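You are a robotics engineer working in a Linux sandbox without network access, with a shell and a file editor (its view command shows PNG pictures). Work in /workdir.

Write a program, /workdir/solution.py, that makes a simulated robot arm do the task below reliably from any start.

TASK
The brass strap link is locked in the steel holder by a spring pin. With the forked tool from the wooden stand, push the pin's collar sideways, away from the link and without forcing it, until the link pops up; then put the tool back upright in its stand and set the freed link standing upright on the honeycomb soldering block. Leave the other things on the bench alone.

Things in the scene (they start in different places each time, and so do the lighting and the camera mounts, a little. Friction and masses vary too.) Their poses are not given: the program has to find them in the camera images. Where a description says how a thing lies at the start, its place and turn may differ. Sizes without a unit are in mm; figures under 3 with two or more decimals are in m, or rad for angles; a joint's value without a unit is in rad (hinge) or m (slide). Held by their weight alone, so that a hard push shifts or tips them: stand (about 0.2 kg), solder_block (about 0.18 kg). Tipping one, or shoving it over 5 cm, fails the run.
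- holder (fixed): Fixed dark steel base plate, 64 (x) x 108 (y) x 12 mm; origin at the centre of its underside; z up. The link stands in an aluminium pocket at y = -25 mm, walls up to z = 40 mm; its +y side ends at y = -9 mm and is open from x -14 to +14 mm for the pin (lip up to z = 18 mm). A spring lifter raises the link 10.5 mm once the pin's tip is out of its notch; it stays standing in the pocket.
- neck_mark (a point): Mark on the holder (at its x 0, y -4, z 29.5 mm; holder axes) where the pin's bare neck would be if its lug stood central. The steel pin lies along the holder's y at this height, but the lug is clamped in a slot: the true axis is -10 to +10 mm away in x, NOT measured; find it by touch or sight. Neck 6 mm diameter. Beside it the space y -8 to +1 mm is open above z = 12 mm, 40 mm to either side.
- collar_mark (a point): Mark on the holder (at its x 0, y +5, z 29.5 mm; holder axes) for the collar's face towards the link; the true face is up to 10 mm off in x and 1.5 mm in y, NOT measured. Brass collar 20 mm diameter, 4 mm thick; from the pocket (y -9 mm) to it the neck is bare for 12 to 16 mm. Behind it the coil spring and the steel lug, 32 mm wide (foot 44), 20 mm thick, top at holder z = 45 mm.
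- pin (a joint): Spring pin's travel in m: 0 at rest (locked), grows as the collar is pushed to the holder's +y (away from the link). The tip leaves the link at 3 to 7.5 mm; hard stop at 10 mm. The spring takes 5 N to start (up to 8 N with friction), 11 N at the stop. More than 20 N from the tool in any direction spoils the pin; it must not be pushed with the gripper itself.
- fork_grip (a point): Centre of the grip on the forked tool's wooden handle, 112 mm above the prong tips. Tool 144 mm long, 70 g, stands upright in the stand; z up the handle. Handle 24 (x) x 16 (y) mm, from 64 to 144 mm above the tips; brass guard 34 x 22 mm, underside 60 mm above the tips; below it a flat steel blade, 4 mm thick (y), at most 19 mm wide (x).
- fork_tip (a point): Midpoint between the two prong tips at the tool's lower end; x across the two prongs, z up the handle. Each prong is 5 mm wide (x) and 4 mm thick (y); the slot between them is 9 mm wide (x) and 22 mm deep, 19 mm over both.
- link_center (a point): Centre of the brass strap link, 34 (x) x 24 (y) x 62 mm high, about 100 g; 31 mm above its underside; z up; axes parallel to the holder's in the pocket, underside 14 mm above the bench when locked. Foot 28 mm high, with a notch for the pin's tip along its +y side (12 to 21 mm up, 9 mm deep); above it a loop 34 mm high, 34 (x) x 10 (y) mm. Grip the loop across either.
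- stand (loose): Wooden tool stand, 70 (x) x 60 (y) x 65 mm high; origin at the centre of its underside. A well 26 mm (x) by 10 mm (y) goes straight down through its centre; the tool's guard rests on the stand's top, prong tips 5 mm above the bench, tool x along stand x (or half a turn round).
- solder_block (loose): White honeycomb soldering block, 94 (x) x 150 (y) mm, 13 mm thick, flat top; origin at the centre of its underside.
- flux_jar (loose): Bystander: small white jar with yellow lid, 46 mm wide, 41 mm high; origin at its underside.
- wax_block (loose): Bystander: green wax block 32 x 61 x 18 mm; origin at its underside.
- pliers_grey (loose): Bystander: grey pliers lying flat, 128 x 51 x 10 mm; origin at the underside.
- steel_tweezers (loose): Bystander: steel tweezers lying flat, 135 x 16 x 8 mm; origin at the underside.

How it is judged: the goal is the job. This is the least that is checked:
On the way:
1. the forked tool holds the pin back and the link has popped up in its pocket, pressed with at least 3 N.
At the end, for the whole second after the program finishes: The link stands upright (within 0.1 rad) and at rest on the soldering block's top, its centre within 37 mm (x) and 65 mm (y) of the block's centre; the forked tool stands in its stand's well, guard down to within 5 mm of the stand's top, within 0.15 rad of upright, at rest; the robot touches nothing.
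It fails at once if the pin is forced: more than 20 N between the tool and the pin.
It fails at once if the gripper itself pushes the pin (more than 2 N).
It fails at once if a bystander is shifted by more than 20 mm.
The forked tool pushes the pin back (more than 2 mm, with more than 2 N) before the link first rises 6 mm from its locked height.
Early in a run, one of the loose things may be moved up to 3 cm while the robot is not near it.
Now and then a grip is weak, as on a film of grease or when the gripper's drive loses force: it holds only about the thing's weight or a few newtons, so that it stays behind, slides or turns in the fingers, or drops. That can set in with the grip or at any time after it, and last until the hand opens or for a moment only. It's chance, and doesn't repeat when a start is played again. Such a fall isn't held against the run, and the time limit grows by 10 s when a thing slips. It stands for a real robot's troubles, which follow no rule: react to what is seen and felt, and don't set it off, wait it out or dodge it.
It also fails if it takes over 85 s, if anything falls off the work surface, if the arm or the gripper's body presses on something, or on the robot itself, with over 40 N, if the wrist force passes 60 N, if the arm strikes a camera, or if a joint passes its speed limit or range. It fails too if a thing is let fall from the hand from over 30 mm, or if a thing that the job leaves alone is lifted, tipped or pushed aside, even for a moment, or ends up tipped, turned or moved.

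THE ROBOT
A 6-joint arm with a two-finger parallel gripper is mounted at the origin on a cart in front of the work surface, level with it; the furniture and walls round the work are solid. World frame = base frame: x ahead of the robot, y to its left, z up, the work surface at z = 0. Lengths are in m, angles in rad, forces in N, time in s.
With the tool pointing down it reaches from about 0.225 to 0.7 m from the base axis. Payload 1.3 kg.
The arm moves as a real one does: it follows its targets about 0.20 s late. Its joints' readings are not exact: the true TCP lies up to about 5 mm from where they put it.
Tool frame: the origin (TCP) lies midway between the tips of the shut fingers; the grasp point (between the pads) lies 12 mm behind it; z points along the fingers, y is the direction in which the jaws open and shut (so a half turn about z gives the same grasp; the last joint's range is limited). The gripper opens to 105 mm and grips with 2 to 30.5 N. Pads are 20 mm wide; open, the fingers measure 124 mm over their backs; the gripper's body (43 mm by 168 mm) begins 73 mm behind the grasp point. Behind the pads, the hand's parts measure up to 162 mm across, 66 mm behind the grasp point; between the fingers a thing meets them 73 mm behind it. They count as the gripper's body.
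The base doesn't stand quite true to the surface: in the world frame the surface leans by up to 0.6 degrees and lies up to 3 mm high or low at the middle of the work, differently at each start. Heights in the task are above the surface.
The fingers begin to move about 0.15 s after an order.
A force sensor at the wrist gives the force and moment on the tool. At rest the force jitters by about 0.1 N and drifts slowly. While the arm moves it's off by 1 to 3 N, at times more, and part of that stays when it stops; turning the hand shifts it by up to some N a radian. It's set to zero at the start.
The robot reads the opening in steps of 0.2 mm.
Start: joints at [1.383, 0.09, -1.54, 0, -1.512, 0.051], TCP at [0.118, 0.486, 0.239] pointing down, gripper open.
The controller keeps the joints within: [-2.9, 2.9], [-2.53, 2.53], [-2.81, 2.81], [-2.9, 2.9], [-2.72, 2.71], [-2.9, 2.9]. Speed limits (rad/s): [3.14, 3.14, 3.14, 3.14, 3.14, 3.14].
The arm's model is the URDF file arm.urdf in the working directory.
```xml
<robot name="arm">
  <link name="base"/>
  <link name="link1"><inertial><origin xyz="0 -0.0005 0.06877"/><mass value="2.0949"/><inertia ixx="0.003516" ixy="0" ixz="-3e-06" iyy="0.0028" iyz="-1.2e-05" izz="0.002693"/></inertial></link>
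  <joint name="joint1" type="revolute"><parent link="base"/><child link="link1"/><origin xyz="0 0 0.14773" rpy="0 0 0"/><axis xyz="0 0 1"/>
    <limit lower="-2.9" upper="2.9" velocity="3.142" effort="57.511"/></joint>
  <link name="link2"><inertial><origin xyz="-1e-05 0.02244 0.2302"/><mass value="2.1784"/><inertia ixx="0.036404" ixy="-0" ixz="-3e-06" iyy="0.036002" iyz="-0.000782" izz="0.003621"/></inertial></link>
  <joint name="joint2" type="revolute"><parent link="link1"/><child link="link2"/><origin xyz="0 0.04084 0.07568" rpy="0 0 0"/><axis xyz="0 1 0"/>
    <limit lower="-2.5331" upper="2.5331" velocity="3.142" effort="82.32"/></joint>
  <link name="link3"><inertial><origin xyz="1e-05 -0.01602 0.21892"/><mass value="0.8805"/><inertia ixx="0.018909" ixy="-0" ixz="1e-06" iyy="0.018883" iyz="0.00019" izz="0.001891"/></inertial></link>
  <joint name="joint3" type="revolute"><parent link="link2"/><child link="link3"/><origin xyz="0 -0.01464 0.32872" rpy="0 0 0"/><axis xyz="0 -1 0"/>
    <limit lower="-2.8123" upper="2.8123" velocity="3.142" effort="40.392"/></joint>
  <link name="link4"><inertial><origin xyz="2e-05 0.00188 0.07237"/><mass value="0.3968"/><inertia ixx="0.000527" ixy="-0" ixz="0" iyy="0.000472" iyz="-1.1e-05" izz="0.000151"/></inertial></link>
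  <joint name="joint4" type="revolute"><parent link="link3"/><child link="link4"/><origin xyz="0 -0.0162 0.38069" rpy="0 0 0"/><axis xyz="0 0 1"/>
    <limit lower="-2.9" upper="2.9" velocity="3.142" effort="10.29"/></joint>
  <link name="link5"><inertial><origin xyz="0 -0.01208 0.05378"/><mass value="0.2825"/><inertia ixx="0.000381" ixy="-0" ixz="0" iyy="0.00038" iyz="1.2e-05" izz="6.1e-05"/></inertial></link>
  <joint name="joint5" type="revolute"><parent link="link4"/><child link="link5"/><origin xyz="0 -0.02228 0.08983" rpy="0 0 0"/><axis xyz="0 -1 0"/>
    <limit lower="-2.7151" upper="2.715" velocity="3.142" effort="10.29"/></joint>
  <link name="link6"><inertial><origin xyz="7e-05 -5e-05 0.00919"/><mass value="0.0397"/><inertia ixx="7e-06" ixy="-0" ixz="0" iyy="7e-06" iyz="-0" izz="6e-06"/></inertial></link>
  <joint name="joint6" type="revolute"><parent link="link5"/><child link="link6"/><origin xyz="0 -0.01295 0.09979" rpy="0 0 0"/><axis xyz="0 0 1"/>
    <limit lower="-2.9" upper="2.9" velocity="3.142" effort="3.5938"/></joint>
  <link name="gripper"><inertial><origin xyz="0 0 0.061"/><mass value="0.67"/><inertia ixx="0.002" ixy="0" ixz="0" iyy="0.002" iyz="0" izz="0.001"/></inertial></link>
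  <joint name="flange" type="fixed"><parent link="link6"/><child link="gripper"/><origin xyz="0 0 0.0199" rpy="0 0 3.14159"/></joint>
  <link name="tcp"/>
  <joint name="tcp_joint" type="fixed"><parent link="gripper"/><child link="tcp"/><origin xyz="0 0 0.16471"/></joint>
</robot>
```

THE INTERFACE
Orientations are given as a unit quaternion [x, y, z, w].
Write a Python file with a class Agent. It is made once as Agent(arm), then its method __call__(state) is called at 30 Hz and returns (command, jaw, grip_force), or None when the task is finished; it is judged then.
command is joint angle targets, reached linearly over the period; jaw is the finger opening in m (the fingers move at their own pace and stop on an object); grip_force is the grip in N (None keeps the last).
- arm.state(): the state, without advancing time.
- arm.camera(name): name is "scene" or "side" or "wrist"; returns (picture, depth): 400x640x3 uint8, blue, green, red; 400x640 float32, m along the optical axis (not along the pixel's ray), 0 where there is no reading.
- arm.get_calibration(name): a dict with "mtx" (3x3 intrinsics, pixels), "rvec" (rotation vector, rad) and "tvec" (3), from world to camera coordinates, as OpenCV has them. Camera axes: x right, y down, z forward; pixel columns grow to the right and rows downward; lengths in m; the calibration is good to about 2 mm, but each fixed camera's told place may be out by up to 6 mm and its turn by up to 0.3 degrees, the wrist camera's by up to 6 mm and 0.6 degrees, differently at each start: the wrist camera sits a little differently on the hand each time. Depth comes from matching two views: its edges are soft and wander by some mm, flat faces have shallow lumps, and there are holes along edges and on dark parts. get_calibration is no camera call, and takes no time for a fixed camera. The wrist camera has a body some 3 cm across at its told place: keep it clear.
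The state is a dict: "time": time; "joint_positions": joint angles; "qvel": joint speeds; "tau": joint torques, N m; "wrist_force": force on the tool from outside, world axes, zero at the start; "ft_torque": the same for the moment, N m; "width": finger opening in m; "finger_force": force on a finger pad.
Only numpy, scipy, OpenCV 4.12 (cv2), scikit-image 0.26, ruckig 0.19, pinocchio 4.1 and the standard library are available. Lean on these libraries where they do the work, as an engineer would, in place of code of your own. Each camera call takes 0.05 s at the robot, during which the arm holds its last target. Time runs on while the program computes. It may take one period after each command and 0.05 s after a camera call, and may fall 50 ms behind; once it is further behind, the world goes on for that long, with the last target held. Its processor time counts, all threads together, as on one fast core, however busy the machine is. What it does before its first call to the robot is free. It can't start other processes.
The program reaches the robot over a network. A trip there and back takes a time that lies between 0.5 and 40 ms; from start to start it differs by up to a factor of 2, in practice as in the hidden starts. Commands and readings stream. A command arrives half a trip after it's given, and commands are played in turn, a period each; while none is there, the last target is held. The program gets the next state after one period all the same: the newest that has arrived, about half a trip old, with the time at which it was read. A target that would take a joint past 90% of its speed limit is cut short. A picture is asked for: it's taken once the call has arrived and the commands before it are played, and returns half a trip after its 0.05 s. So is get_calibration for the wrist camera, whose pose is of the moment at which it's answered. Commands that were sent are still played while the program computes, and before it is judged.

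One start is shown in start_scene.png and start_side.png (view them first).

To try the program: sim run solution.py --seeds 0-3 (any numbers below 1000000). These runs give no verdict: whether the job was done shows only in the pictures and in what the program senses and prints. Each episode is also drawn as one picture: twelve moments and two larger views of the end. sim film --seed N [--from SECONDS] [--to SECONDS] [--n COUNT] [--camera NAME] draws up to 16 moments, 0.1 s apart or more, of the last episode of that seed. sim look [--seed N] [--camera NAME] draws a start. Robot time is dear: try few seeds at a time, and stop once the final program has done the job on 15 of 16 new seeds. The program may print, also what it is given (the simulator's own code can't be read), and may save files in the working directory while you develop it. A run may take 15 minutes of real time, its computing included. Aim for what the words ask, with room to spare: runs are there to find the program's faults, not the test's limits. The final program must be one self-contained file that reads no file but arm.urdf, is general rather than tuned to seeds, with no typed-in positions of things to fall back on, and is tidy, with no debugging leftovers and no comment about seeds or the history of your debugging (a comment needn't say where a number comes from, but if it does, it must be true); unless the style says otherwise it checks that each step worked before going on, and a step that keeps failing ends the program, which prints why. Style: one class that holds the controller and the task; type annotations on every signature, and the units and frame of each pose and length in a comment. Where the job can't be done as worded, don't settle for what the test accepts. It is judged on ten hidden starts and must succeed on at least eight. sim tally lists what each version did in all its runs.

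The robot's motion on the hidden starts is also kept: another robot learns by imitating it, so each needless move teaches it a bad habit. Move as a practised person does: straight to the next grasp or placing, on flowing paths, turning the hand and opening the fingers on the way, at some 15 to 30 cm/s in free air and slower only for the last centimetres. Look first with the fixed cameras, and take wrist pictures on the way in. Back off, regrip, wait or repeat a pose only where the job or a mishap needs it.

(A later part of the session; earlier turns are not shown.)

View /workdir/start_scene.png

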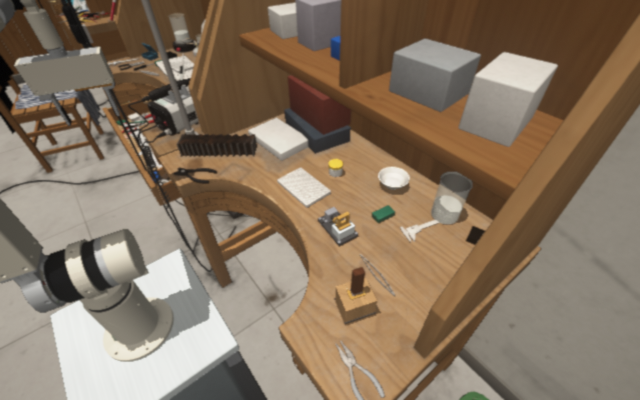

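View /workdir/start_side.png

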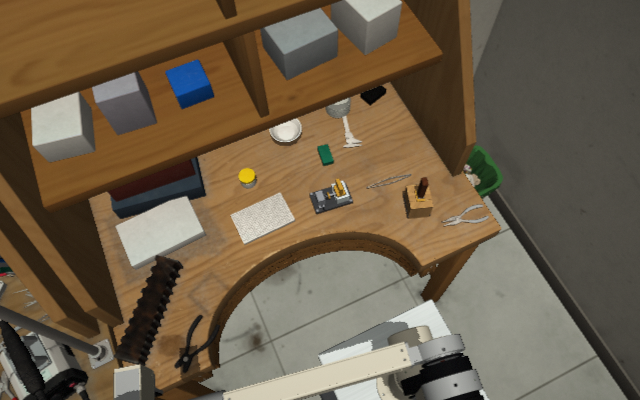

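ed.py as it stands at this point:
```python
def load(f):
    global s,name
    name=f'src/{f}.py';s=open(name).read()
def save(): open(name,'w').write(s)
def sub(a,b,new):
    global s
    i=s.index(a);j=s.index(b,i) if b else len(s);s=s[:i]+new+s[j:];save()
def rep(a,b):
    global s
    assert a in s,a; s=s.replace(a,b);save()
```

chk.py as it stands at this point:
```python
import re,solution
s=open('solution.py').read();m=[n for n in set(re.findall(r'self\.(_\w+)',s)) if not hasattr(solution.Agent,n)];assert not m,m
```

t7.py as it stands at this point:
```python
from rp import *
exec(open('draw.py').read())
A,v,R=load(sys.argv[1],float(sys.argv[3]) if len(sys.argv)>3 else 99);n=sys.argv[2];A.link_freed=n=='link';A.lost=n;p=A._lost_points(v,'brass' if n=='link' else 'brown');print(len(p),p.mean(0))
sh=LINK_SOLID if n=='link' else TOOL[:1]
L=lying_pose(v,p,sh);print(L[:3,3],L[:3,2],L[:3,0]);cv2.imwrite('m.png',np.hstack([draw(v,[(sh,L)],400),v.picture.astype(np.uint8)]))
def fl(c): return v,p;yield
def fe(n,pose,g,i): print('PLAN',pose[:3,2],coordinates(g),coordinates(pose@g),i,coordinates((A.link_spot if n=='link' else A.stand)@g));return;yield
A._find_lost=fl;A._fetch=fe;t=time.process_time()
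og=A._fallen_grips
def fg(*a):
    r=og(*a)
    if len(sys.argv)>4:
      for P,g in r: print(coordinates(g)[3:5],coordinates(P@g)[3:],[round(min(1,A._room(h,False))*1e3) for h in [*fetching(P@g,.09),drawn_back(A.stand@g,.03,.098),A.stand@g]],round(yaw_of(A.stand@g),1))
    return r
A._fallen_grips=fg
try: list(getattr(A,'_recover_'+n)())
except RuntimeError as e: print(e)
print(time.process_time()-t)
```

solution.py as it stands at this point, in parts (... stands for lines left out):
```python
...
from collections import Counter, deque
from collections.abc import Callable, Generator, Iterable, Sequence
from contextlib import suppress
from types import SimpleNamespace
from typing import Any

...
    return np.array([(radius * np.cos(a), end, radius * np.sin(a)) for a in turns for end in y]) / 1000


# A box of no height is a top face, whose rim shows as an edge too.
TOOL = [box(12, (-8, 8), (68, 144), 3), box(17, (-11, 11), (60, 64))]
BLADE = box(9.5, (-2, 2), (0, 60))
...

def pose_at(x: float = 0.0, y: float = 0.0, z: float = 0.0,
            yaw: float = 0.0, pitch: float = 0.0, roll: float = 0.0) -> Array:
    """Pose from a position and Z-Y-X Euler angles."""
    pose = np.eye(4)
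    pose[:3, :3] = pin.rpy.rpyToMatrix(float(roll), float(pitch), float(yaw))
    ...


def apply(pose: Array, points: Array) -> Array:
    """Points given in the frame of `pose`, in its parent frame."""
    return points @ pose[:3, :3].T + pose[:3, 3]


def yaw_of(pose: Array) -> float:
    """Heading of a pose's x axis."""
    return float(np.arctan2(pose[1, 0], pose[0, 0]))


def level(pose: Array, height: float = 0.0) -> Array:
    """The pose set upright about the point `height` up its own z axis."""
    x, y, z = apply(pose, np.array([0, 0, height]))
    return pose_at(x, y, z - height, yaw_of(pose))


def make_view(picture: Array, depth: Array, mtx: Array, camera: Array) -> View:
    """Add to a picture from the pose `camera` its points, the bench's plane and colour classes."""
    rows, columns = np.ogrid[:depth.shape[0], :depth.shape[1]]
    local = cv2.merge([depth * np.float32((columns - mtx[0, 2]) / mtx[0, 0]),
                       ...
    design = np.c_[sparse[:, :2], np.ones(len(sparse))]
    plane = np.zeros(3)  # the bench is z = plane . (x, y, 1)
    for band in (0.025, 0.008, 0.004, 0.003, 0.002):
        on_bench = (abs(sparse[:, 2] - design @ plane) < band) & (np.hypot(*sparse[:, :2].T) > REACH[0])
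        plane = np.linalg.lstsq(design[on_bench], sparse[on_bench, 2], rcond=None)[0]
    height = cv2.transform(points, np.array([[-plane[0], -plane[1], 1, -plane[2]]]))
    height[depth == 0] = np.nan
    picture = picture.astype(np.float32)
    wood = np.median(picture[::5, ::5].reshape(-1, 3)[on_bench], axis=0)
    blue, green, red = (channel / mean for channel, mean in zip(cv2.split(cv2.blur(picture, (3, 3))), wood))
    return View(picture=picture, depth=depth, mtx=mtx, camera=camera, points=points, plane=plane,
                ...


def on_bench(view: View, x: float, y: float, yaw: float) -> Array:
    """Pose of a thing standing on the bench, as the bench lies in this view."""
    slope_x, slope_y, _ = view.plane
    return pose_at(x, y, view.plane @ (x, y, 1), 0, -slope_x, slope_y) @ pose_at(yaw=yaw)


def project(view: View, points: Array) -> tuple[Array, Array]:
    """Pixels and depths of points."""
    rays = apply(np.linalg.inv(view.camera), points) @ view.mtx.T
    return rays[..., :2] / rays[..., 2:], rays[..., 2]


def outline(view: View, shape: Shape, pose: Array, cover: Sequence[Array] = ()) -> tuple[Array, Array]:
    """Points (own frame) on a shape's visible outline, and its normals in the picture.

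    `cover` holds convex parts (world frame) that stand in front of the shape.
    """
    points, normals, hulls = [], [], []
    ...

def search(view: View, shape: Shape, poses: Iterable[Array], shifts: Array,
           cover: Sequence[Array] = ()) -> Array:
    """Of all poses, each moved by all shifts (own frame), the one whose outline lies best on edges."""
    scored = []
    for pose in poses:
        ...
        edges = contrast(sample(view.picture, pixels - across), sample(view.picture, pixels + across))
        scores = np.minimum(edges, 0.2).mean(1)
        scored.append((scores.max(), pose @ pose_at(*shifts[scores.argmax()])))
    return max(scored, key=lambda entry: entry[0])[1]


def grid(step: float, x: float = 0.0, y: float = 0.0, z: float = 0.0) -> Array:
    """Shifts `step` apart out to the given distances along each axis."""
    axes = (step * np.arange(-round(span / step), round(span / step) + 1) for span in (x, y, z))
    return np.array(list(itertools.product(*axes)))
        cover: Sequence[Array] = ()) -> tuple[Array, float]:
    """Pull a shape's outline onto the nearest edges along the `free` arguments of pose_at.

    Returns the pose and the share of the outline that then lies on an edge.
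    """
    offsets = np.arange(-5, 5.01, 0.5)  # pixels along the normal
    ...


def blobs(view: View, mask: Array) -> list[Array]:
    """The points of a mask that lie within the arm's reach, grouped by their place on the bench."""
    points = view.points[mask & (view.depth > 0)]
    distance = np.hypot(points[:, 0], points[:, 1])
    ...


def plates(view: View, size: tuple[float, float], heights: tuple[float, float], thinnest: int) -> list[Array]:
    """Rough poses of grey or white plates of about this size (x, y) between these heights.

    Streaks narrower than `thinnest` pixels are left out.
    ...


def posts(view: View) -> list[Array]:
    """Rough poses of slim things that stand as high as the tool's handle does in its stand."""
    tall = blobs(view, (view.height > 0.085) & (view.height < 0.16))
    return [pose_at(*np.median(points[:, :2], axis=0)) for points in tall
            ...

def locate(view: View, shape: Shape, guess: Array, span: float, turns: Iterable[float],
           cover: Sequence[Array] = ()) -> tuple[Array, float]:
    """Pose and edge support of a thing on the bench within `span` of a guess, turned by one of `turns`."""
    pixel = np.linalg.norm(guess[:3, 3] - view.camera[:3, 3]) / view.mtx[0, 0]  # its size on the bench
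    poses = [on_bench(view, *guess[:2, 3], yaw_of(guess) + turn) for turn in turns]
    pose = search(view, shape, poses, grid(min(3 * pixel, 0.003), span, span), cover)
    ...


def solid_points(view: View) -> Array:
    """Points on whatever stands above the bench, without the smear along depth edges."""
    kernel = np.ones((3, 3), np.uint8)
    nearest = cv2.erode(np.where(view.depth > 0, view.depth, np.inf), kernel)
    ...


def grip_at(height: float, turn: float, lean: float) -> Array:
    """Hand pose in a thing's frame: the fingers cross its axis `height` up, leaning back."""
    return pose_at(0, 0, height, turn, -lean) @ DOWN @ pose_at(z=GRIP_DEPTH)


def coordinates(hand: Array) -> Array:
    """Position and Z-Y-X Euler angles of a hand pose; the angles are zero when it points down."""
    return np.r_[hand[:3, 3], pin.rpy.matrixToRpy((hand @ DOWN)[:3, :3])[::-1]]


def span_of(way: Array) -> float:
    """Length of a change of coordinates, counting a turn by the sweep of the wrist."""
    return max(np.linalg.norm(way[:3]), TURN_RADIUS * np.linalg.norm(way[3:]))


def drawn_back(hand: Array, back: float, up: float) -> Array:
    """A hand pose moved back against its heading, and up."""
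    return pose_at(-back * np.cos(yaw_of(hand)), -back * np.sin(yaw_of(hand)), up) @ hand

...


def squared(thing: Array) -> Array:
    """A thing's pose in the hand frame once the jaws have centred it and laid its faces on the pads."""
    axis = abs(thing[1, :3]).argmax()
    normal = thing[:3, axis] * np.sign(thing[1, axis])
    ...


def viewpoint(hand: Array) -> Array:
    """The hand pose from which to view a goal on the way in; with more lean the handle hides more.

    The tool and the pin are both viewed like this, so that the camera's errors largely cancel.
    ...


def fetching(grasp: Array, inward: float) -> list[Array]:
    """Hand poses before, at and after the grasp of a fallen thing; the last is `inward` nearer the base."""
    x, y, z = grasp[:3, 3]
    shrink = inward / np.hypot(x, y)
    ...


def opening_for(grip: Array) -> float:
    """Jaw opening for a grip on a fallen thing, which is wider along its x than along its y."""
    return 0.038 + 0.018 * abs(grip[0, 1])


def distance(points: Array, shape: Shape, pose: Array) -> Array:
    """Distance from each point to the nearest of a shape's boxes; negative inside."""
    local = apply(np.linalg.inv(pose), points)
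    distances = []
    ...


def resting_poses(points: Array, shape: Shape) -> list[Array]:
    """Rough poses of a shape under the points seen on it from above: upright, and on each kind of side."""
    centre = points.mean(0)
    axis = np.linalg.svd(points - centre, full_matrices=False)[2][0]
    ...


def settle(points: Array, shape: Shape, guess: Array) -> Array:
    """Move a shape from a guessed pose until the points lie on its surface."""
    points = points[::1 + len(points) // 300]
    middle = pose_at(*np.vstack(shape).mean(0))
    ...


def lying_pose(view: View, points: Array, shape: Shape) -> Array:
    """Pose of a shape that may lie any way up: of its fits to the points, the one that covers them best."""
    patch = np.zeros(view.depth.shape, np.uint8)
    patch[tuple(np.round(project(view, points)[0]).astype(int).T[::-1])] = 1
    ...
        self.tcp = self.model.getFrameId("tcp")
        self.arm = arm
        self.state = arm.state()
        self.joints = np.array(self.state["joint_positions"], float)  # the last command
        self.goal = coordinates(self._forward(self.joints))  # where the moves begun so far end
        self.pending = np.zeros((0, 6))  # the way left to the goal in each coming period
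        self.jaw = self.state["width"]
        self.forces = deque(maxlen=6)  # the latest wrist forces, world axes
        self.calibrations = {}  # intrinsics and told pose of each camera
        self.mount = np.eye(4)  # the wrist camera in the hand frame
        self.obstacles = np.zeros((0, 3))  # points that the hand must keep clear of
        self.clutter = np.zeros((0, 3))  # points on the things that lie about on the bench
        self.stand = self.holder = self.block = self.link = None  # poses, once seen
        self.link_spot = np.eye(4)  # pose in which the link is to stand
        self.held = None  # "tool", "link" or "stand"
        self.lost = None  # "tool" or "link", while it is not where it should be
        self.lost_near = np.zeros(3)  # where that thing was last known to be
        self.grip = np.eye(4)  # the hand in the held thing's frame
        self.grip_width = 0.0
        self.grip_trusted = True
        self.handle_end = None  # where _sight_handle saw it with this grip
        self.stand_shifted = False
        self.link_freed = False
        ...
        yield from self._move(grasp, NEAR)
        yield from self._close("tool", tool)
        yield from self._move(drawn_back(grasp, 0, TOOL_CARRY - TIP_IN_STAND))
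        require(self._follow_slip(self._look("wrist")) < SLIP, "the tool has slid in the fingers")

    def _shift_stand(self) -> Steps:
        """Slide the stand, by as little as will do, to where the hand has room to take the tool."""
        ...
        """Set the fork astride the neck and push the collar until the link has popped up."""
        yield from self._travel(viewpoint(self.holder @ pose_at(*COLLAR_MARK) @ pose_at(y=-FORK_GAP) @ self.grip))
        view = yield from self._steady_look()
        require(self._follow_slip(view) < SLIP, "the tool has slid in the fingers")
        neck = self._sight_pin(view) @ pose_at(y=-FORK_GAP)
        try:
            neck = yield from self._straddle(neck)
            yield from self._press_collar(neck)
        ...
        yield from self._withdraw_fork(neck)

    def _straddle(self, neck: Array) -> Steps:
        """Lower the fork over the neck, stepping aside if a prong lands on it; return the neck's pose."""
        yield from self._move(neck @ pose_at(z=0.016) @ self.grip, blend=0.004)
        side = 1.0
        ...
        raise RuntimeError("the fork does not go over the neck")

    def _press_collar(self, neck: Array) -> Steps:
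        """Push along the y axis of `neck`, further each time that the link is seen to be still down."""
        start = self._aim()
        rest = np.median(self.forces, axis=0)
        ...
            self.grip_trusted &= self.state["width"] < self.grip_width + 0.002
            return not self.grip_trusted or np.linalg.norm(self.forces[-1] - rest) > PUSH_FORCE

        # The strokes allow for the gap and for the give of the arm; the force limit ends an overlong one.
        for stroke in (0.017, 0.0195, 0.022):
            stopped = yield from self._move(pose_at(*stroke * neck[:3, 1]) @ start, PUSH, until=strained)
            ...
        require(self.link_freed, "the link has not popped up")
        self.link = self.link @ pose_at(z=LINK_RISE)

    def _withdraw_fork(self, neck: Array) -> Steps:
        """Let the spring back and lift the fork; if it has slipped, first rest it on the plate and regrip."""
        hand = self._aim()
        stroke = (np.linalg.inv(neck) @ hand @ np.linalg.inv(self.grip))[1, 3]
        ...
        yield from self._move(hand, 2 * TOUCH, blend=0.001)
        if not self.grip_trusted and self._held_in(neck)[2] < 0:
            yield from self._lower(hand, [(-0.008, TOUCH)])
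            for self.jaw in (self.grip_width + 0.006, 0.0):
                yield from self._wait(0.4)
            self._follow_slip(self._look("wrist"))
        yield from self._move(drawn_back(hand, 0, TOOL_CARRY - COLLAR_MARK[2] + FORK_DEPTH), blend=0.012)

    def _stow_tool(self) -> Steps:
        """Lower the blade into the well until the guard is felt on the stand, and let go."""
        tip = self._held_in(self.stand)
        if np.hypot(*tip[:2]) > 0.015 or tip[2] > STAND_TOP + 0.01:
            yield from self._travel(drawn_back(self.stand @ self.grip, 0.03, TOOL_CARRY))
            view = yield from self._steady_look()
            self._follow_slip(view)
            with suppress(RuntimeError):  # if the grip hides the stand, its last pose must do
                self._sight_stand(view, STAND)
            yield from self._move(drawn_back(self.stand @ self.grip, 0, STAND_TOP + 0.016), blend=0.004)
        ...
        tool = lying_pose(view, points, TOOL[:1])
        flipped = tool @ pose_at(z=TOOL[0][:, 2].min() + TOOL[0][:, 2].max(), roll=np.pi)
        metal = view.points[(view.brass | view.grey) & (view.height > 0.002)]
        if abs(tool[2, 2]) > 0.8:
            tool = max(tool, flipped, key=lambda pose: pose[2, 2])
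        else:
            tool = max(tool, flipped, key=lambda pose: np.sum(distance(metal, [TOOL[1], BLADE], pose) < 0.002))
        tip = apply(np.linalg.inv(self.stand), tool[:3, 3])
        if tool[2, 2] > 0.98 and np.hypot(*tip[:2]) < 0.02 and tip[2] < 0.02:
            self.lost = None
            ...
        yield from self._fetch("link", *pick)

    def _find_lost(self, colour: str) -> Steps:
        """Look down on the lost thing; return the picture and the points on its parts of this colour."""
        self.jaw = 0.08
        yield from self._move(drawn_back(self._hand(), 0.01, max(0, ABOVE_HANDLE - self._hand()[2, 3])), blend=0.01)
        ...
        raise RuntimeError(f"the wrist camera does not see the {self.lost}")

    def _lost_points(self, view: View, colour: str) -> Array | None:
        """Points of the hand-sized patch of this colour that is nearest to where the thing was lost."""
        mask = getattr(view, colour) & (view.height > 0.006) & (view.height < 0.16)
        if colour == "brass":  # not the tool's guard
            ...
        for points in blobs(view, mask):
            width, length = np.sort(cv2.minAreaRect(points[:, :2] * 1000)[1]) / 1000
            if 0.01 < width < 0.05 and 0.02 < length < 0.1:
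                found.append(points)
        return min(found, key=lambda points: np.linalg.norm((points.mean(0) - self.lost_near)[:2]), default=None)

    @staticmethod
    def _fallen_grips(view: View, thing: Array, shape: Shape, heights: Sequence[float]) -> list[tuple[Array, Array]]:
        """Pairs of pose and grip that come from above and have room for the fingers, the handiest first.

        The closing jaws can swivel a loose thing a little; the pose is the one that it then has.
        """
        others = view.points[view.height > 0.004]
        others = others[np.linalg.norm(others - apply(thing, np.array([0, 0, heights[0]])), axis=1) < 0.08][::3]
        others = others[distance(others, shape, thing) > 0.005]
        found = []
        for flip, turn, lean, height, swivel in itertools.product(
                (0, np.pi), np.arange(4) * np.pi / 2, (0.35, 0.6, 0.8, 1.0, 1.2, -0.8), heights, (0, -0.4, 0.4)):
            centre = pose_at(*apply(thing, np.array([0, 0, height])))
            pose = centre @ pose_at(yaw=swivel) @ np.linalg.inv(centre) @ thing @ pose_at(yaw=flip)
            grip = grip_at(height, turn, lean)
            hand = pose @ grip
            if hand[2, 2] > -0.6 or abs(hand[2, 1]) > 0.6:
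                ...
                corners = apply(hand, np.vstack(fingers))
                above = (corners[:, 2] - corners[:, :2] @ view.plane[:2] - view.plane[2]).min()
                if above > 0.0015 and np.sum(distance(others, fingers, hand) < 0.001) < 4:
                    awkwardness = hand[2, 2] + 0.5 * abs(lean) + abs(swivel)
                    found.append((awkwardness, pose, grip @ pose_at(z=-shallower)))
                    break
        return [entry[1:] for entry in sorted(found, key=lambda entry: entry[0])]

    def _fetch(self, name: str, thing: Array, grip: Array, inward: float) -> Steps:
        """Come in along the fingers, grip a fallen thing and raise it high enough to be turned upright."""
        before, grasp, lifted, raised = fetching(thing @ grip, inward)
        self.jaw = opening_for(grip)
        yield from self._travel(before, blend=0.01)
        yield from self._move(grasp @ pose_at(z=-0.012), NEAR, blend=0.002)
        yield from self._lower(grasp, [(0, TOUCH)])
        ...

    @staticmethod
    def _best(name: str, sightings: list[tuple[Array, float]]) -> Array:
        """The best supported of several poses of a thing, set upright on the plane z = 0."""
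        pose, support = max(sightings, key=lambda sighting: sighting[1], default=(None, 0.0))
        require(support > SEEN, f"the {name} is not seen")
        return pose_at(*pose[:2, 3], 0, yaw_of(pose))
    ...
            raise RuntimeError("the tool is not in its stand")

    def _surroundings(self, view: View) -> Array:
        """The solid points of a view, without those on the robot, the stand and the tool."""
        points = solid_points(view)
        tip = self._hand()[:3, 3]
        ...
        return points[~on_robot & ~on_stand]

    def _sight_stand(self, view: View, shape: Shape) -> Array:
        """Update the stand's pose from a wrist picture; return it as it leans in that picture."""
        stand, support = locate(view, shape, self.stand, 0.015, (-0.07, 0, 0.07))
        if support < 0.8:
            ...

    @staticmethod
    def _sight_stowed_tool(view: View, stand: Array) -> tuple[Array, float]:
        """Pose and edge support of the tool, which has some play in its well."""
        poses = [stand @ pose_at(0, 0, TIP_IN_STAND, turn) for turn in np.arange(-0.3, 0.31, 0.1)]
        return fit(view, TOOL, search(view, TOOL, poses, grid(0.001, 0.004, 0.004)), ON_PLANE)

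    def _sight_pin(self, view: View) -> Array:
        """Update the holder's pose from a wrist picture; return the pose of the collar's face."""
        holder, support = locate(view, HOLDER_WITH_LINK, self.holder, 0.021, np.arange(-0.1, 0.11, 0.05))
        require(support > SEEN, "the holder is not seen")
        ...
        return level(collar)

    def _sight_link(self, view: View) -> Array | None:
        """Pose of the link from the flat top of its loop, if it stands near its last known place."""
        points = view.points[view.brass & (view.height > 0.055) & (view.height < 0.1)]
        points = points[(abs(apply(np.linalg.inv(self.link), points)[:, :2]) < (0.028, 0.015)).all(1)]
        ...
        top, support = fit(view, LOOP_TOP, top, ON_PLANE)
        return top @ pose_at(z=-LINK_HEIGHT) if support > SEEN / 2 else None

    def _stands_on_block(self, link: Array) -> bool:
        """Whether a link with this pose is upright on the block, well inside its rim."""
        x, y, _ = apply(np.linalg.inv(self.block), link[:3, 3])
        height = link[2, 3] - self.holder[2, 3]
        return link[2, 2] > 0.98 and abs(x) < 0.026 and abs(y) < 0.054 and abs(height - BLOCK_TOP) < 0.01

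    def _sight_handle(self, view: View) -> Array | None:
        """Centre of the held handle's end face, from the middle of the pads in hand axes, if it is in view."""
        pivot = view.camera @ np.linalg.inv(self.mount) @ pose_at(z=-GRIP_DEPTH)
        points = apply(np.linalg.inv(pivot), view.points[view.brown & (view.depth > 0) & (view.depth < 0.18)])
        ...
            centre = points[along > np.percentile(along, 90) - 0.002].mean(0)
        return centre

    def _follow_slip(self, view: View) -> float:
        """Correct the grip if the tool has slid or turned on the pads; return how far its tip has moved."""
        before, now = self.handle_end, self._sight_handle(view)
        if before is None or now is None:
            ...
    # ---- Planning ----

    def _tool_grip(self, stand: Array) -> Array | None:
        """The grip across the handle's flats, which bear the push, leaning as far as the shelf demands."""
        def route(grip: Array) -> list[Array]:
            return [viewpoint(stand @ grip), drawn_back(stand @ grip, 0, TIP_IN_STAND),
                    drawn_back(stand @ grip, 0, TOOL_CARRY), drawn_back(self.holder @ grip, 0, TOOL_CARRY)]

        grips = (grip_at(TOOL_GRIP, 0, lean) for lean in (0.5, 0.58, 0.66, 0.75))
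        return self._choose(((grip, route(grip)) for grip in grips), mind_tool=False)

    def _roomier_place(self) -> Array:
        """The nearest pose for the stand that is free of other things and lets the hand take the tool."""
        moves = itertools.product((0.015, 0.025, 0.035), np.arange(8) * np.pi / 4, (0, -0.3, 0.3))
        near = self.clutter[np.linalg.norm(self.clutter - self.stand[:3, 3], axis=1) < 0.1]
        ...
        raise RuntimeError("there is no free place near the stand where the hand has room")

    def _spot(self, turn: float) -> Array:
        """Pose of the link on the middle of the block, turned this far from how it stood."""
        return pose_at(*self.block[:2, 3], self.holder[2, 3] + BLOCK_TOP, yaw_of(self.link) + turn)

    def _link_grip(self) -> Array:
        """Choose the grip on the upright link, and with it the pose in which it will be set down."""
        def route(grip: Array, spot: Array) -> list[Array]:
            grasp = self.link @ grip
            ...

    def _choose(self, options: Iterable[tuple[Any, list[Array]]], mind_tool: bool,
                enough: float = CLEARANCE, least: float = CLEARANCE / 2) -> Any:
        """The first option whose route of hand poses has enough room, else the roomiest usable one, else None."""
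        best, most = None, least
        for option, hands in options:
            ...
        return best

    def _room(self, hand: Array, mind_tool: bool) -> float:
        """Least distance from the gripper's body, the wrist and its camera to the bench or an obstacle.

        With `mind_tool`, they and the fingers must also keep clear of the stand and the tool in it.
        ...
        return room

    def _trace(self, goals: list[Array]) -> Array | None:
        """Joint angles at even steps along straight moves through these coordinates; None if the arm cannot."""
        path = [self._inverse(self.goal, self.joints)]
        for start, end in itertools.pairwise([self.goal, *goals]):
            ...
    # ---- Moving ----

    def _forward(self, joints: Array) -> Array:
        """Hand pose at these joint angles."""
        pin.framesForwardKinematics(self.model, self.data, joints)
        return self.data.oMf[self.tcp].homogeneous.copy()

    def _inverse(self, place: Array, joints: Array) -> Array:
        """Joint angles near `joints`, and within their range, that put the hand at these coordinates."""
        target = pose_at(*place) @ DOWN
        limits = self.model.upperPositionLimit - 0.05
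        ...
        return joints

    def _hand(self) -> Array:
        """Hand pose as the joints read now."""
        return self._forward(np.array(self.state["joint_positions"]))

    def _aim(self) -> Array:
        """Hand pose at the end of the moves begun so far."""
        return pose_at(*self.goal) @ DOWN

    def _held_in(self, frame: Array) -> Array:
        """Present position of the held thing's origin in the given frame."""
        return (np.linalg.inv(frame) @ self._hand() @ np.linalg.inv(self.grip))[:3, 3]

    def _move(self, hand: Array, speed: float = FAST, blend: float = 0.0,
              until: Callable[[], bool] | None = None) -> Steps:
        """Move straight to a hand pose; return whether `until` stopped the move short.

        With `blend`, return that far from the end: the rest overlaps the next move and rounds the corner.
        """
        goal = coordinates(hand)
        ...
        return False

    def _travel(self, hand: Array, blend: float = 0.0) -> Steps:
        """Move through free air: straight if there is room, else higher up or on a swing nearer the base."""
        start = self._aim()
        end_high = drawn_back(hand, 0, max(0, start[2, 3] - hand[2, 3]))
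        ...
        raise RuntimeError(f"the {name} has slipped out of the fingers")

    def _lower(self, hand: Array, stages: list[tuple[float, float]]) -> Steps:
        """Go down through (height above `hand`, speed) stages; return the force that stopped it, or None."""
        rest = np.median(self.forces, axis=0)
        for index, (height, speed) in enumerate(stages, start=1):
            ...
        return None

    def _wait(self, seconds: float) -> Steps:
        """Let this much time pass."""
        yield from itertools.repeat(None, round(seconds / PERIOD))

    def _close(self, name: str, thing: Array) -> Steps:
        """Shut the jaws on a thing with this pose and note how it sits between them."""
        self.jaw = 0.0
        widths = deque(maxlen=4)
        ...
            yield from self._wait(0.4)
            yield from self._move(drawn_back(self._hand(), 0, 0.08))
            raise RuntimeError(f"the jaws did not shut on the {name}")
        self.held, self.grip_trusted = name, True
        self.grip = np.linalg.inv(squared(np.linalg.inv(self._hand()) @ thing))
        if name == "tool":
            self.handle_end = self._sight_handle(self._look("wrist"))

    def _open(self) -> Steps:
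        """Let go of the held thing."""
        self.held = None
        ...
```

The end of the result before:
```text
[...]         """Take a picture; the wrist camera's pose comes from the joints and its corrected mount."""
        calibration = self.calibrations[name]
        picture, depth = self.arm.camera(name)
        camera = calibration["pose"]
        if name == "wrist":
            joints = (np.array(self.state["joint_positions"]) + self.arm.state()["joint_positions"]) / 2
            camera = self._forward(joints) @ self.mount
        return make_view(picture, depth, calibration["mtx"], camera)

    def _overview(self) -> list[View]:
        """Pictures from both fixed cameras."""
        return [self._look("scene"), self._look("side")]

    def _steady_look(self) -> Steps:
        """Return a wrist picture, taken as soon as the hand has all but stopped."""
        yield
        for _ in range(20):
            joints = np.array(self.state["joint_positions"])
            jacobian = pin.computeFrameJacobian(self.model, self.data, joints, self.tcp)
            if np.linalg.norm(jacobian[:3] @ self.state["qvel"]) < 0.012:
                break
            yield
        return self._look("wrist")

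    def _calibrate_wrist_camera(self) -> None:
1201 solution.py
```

```bash
cd /workdir; python - <<'E'
from ed import *
load('d_agent')
# react to a grip that is felt to be weak
rep('''        require(self._follow_slip(self._look("wrist")) < SLIP, "the tool has slid in the fingers")
''','''        self._check_hold(self._look("wrist"))
''')
rep('''        require(self._follow_slip(view) < SLIP, "the tool has slid in the fingers")
        neck = self._sight_pin(view) @ pose_at(y=-FORK_GAP)
''','''        self._check_hold(view)
        neck = self._sight_pin(view) @ pose_at(y=-FORK_GAP)
        self._check_link(view)
        if self.link_freed:
            return
''')
rep('''    def _follow_slip(''','''    def _check_hold(self, view: View) -> None:
        """Fail the step if the tool is seen to have slipped or the grip is felt to be weak."""
        require(self._follow_slip(view) < SLIP, "the tool has slid in the fingers")
        require(self.state["finger_force"] > FIRM_FORCE, "the grip on the tool is weak")

    def _follow_slip(''')
rep('''    def _stands_on_block(''','''    def _check_link(self, view: View) -> None:
        """Note whether the link has popped up in its pocket."""
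        link = self._sight_link(view)
        self.link_freed = link is not None and link[2, 3] - self.link[2, 3] > 0.55 * LINK_RISE
        if self.link_freed:
            self.link = self.link @ pose_at(z=LINK_RISE)

    def _stands_on_block(''')
sub("        # The strokes allow","    def _withdraw_fork",'''        # The strokes (m) allow for the gap and for the give of the arm; the force limit ends an overlong one.
        for stroke, speed in ((0.017, PUSH), (0.0195, PUSH / 2), (0.022, PUSH / 2)):
            stopped = yield from self._move(pose_at(*stroke * neck[:3, 1]) @ start, speed, until=strained)
            yield from self._wait(0.2)
            view = self._look("wrist")
            self.grip_trusted &= self._follow_slip(view) < SLIP
            self._check_link(view)
            if self.link_freed or stopped or not self.grip_trusted:
                break
        require(self.link_freed, "the link has not popped up")

''')
rep('''            for self.jaw in (self.grip_width + 0.006, 0.0):
                yield from self._wait(0.4)
''','''            yield from self._regrip()
''')
rep('''        self.held, self.grip_trusted = name, True
''','''        if self.state["finger_force"] < FIRM_FORCE:
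            yield from self._regrip()
            self.grip_width = self.state["width"]
        self.held, self.grip_trusted = name, True
''')
rep('''    def _open(''','''    def _regrip(self) -> Steps:
        """Open the jaws a little and shut them again, on a thing that is supported from below."""
        for opening in (self.grip_width + 0.008, 0.0):  # m
            self.jaw = opening
            yield from self._wait(0.4)

    def _open(''')
rep('''STAND_TOP + 0.01:
            yield from self._travel(''','''STAND_TOP + 0.01:
            sag = TOOL_CARRY - (self._aim() @ np.linalg.inv(self.grip))[2, 3]  # m, of a tool that has slid
            if sag > 0.015:
                yield from self._move(drawn_back(self._aim(), 0, sag), blend=0.005)
            yield from self._travel(''')
sub("        for flip, turn, lean, height, swivel in","            grip = grip_at(height",'''        upsets = ((0, 0), (-0.4, 0), (0.4, 0), (0, -0.3), (0, 0.3))  # rad about the vertical and its own z
        for flip, turn, lean, height, (swivel, roll) in itertools.product(
                (0, np.pi), np.arange(4) * np.pi / 2, (0.35, 0.6, 0.8, 1.0, 1.2, -0.8), heights, upsets):
            centre = pose_at(*apply(thing, np.array([0, 0, height])))
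            pose = centre @ pose_at(yaw=swivel) @ np.linalg.inv(centre) @ thing @ pose_at(yaw=flip + roll)
''')
rep("+ abs(swivel)\n","+ abs(swivel) + 2 * abs(roll)\n")
rep("The closing jaws can swivel a loose thing a little; the pose is the one that it then has.","`heights` are places for the grip, in m up the thing's axis. The closing jaws can turn a loose\n        thing a little; the pose (world, m) is the one that it then has, the grip is in its frame.")
sub("        if abs(tool[2, 2]) > 0.8:","        tip = apply(",'''        if abs(tool[2, 2]) > 0.8:  # standing, so blade down
            merits = [pose[2, 2] for pose in (tool, flipped)]
        else:
            merits = [np.sum(distance(metal, [TOOL[1], BLADE], pose) < 0.002) for pose in (tool, flipped)]
        tool = (tool, flipped)[np.argmax(merits)]
''')
rep('''                found.append(points)
        return min(found, key=lambda points: np.linalg.norm((points.mean(0) - self.lost_near)[:2]), default=None)''','''                found.append((np.linalg.norm((points.mean(0) - self.lost_near)[:2]), points))
        return min(found, key=itemgetter(0))[1] if found else None''')
rep("key=lambda entry: entry[0]","key=itemgetter(0)");rep("key=lambda sighting: sighting[1]","key=itemgetter(1)")
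# units and frames
for a,b in [
("# the last command","# rad, the last command"),("# where the moves begun so far end","# world, m and rad: where the moves begun end"),
("# the way left to the goal in each coming period","# world, m and rad: the way left to go in each coming period"),
('self.jaw = self.state["width"]\n','self.jaw = self.state["width"]  # m\n'),("# the latest wrist forces, world axes","# N, world axes: the latest wrist forces"),
("# intrinsics and told pose of each camera","# intrinsics (pixels) and told pose (world, m) of each camera"),
("# the wrist camera in the hand frame","# hand frame, m: pose of the wrist camera"),("# points that the hand must","# world, m: points that the hand must"),
("# points on the things that lie","# world, m: points on the things that lie"),("# poses, once seen","# world, m: poses, once seen"),
("# pose in which the link is","# world, m: pose in which the link is"),("# where that thing was","# world, m: where that thing was"),
("# the hand in the held thing's frame","# held thing's frame, m: pose of the hand"),("self.grip_width = 0.0\n","self.grip_width = 0.0  # m\n"),
("# where _sight_handle saw it with this grip","# hand axes, m: what _sight_handle gave for this grip"),
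("Lower the fork over the neck, stepping aside if a prong lands on it; return the neck's pose.","Lower the fork over `neck` (world, m), stepping aside if a prong lands on it; return it corrected."),
("Push along the y axis of `neck`, further","Push along the y axis of `neck` (world, m), further"),
("Let the spring back and lift the fork; if it has slipped, first rest it on the plate and regrip.","Go back to `neck` (world, m) and lift the fork; if it has slipped, first set it down and regrip."),
("the picture and the points on its parts of this colour","the picture and the points (world, m) on it of this colour"),
("Points of the hand-sized patch of this colour that is nearest to where","Points (world, m) of the patch of this colour and a fitting size nearest to where"),
('''raise it high enough to be turned upright."""''','''raise it high enough to be turned upright.

        `thing` is its pose (world, m), `grip` the hand's in its frame; for `inward` (m) see `fetching`.
        """'''),
("several poses of a thing,","several poses (world, m) of a thing,"),("The solid points of a view","The solid points (world, m) of a view"),
("Update the stand's pose from","Update the stand's pose (world, m) from"),("Pose and edge support of the tool, which has some play in its well.","Pose and edge support of the tool, which has some play in its well; both poses are world, m."),
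("return the pose of the collar's face.","return that of the collar's face (world, m)."),("Pose of the link from the flat","Pose (world, m) of the link from the flat"),
("with this pose is upright","with this pose (world, m) is upright"),("end face, from the middle of the pads in hand axes, if it is in view","end face (hand axes, m from the middle of the pads), if in view"),
("return how far its tip has moved","return how far (m) its tip has moved"),
('''which bear the push, leaning as far as the shelf demands."""''','''which bear the push, leaning as far as the shelf demands.

        `stand` is the stand's pose (world, m); the grip is the hand's pose in the tool's frame (m).
        """'''),
("The nearest pose for the stand that is free of other things and lets the hand take the tool","The nearest pose (world, m) for the stand that is free of other things and gives the hand room"),
("Pose of the link on the middle of the block, turned this far","Pose (world, m) of the link on the middle of the block, turned this far (rad)"),
("Choose the grip on the upright link,","Choose the grip (link frame, m) on the upright link,"),
('''The first option whose route of hand poses has enough room, else the roomiest usable one, else None."""''','''The first option whose route of hand poses (world, m) the arm can follow with `enough` room (m).

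        Failing that, the roomiest one with more than `least` (m), or else None.
        """'''),
("Least distance from the gripper's body, the wrist and its camera to the bench or an obstacle.","Least distance (m) from body, wrist and camera to the bench or an obstacle, at a hand pose (world)."),
("Joint angles at even steps along straight moves through these coordinates; None if the arm cannot.","Joint angles along straight moves through these coordinates (world, m and rad); None if it cannot."),
("Hand pose at these joint angles.","Hand pose (world, m) at these joint angles (rad)."),("Joint angles near `joints`, and within their range, that put the hand at these coordinates.","Joint angles (rad) near `joints` and in range that put the hand at `place` (world, m and rad)."),
("Hand pose as the joints","Hand pose (world, m) as the joints"),("Hand pose at the end of","Hand pose (world, m) at the end of"),
("Present position of the held thing's origin in the given frame.","Present position (m) of the held thing's origin in the frame with this world pose."),
("Move straight to a hand pose; return","Move straight to a hand pose (world, m) at `speed` (m/s); return"),("With `blend`, return","With `blend` (m), return"),
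("Move through free air: straight if there is room, else higher up or on a swing nearer the base.","Go to a hand pose (world, m): straight if there is room, else higher up or nearer the base."),
('''Go down through (height above `hand`, speed) stages; return the force that stopped it, or None."""''','''Go down towards a hand pose (world, m) in stages of (m above it, m/s).

        Returns the force (N, world axes) that stopped the hand, or None if nothing did.
        """'''),("Let this much time pass.","Let this much time (s) pass."),("with this pose and note","with this pose (world, m) and note")]: rep(a,b)
load('c_vision')
rep("key=lambda entry: entry[0]","key=itemgetter(0)")
rep("        on_bench = (abs","        flat = (abs");rep("design[on_bench], sparse[on_bench, 2]","design[flat], sparse[flat, 2]");rep("3)[on_bench]","3)[flat]")
for a,b in [("Pose from a position and Z-Y-X Euler angles.","Pose from a position (m) and Z-Y-X Euler angles (rad), in whichever frame they are given."),
("Points given in the frame","Points (m) given in the frame"),("Heading of a pose's x axis.","Heading (rad) of a pose's x axis in its parent frame."),
("The pose set upright about the point `height` up","The pose (world, m) set upright about the point `height` (m) up"),
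('''Add to a picture from the pose `camera` its points, the bench's plane and colour classes."""''','''Add to a picture its points, their heights above the bench, and colour classes.

    The pose `camera` and the points are world, m. Colours are taken relative to the bench's wood.
    """'''),("Pose of a thing standing on the bench,","Pose (world, m) of a thing standing on the bench,"),("Pixels and depths of points.","Pixels and depths (m) of points (world, m)."),
("Points (own frame) on a shape's","Points (own frame, m) on a shape's"),("`cover` holds convex parts (world frame) that stand in front of the shape.","The shape stands at `pose`, and the convex parts in `cover` stand in front of it (both world, m)."),
("Of all poses, each moved by all shifts (own frame), the one whose outline lies best on edges.","Of all poses (world, m), each moved by all shifts (own frame, m), the one that lies best on edges."),
("out to the given distances along","out to the given distances (all m) along"),("Returns the pose and the share","Returns the pose (world, m) and the share"),
("The points of a mask","The points (world, m) of a mask"),("Rough poses of grey or white plates of about this size (x, y) between these heights.","Rough poses (world, m) of grey or white plates of about this size (x, y; m) between these heights (m)."),
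("Rough poses of slim","Rough poses (world, m) of slim"),('''Pose and edge support of a thing on the bench within `span` of a guess, turned by one of `turns`."""''','''Pose (world, m) and edge support of a thing standing on the bench.

    It is sought within `span` (m) of the guessed pose, turned from it by each of `turns` (rad).
    """'''),("# its size on the bench","# m, its size there"),("Points on whatever stands above the bench,","Points (m; world x, y and height) on whatever stands above the bench,"),
('''Hand pose in a thing's frame: the fingers cross its axis `height` up, leaning back."""''','''Hand pose in a thing's frame (m): the fingers cross its z axis `height` (m) up.

    The hand is turned by `turn` about that axis and leans back by `lean` (both rad).
    """'''),("Position and Z-Y-X Euler angles of a hand pose;","Position (m) and Z-Y-X Euler angles (rad) of a world hand pose;"),("Length of a change","Length (m) of a change"),
("A hand pose moved back against its heading, and up.","A hand pose (world) moved back against its heading, and up (all m)."),("pose in the hand frame once","pose (hand frame, m) once"),
("The hand pose from which to view a goal on the way in; with more lean the handle hides more.","The hand pose (world, m) from which to view a goal on the way in; more lean calls for more distance."),
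("Hand poses before, at and after the grasp of a fallen thing; the last is `inward` nearer the base.","Hand poses (world, m) to and from the grasp of a fallen thing, ending `inward` (m) nearer the base."),
("Jaw opening for a grip on a fallen thing,","Jaw opening (m) for a grip (own frame) on a fallen thing,"),("Distance from each point to the nearest of a shape's boxes; negative inside.","Distance (m) from each point to the nearest box of a shape at `pose` (both world); negative inside."),
("Rough poses of a shape under the points seen on it from above: upright, and on each kind of side.","Rough poses of a shape under the points seen on it (both world, m): upright, and on its sides."),
("until the points lie on its surface.","until the points lie on its surface (all world, m)."),("Pose of a shape that may lie any way up: of its fits to the points, the one that covers them best.","Pose of a shape lying any way up: of its fits to the points (both world, m), the best to cover them.")]: rep(a,b)
load('a_head')
rep("from types","from operator import itemgetter\nfrom types")
rep("# A box of no height","# Shapes in their own frames, entered in mm and held in m.\n# A box of no height")
E
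cat > src/b_const.py <<'E'
TIP_IN_STAND = 0.005  # m, stand frame: height of the fork tip with the guard down
STAND_TOP = 0.065  # m, stand frame
BLOCK_TOP = 0.013  # m, block frame
LINK_HEIGHT = 0.062  # m, link frame
LINK_LOCKED = (0.0, -0.025, 0.014)  # m, holder frame: the locked link's origin
LINK_RISE = 0.0105  # m along the holder's z
COLLAR_MARK = (0.0, 0.005, 0.0295)  # m, holder frame
STAND_WITH_TOOL = [part + (0, 0, TIP_IN_STAND) for part in TOOL] + STAND
HOLDER_WITH_LINK = [part + LINK_LOCKED for part in LINK] + HOLDER
# Points (stand frame, m) up the upright edges of the stand and of the handle above it.
STAND_POINTS = np.vstack([box(35, (-30, 30), (z, z)) for z in range(23, 66, 14)]
                         + [box(12, (-8, 8), (z, z)) for z in range(79, 150, 14)])

PERIOD = 1 / 30  # s
REACH = (0.25, 0.68)  # m from the base axis: where things are looked for
DOWN = np.diag([1.0, -1.0, -1.0, 1.0])  # world pose of a hand that points down, camera ahead
CLEARANCE = 0.012  # m wanted between the hand and anything it does not touch
FAST, NEAR, TOUCH, PUSH = 0.28, 0.12, 0.02, 0.012  # m/s
TURN_RADIUS = 0.22  # m: a turn of 1 rad takes as long as a move of this length
JOINT_SPEED = 1.9  # rad/s
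GRIP_FORCE = 30.5  # N
FIRM_FORCE = 15.0  # N on a pad, below which a grip is weak
BUMP_FORCE = 25.0  # N at the wrist that stop any move
TOUCH_FORCE = 3.0  # N at the wrist that count as contact
PUSH_FORCE = 13.5  # N at the wrist that stop the push on the collar

GRIP_DEPTH = 0.018  # m along the hand's z from where a gripped thing's axis crosses the pads to the TCP
TOOL_GRIP = 0.092  # m, tool frame: height of the grip
LINK_GRIP = 0.056  # m, link frame: height of the grip
TOOL_CARRY = 0.098  # m above the bench: the fork tip in transit, clear of the risen link
LINK_CARRY = 0.068  # m above the bench: the link's underside in transit, clear of the lug
ABOVE_HANDLE = 0.17  # m above the bench: the TCP passing over the tool in its stand
LINK_VIEW = (0.035, 0.07)  # m back and up from the grasp: where the hand views the link from
FORK_DEPTH = 0.012  # m: the fork tip below the pin's axis while pushing
FORK_GAP = 0.007  # m along the holder's y from the blade's middle to the collar on the way down
SLIP = 0.004  # m: shift of the fork tip in the hand frame that calls for a new grip
TRIES = 4  # failures of one step that end the program

EDGE_STEP = 8.0  # least change of colour across an edge, in 8-bit levels
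ON_PLANE = (0, 1, 3)  # x, y and yaw among the arguments of pose_at
SEEN = 0.6  # least edge support of a thing that counts as found

E
cat src/[a-d]_*.py > solution.py; python chk.py; awk 'length>120' solution.py; grep -n lambda solution.py; for n in $(grep -oE '^[A-Z_]+ =' solution.py | tr -d ' ='); do [ $(grep -cw $n solution.py) -lt 2 ] && echo unused $n; done; OMP_NUM_THREADS=1 python t7.py 15 link | tail -2
```

```text
430:    result = least_squares(lambda change: np.r_[distance(points, shape, moved(change)) / 0.001, change / scale],
1024:        for shift, heading, turn in sorted(moves, key=lambda move: move[0] + 0.07 * abs(move[2])):
no grip on the fallen link leaves room for the hand
0.4825195870000001
```

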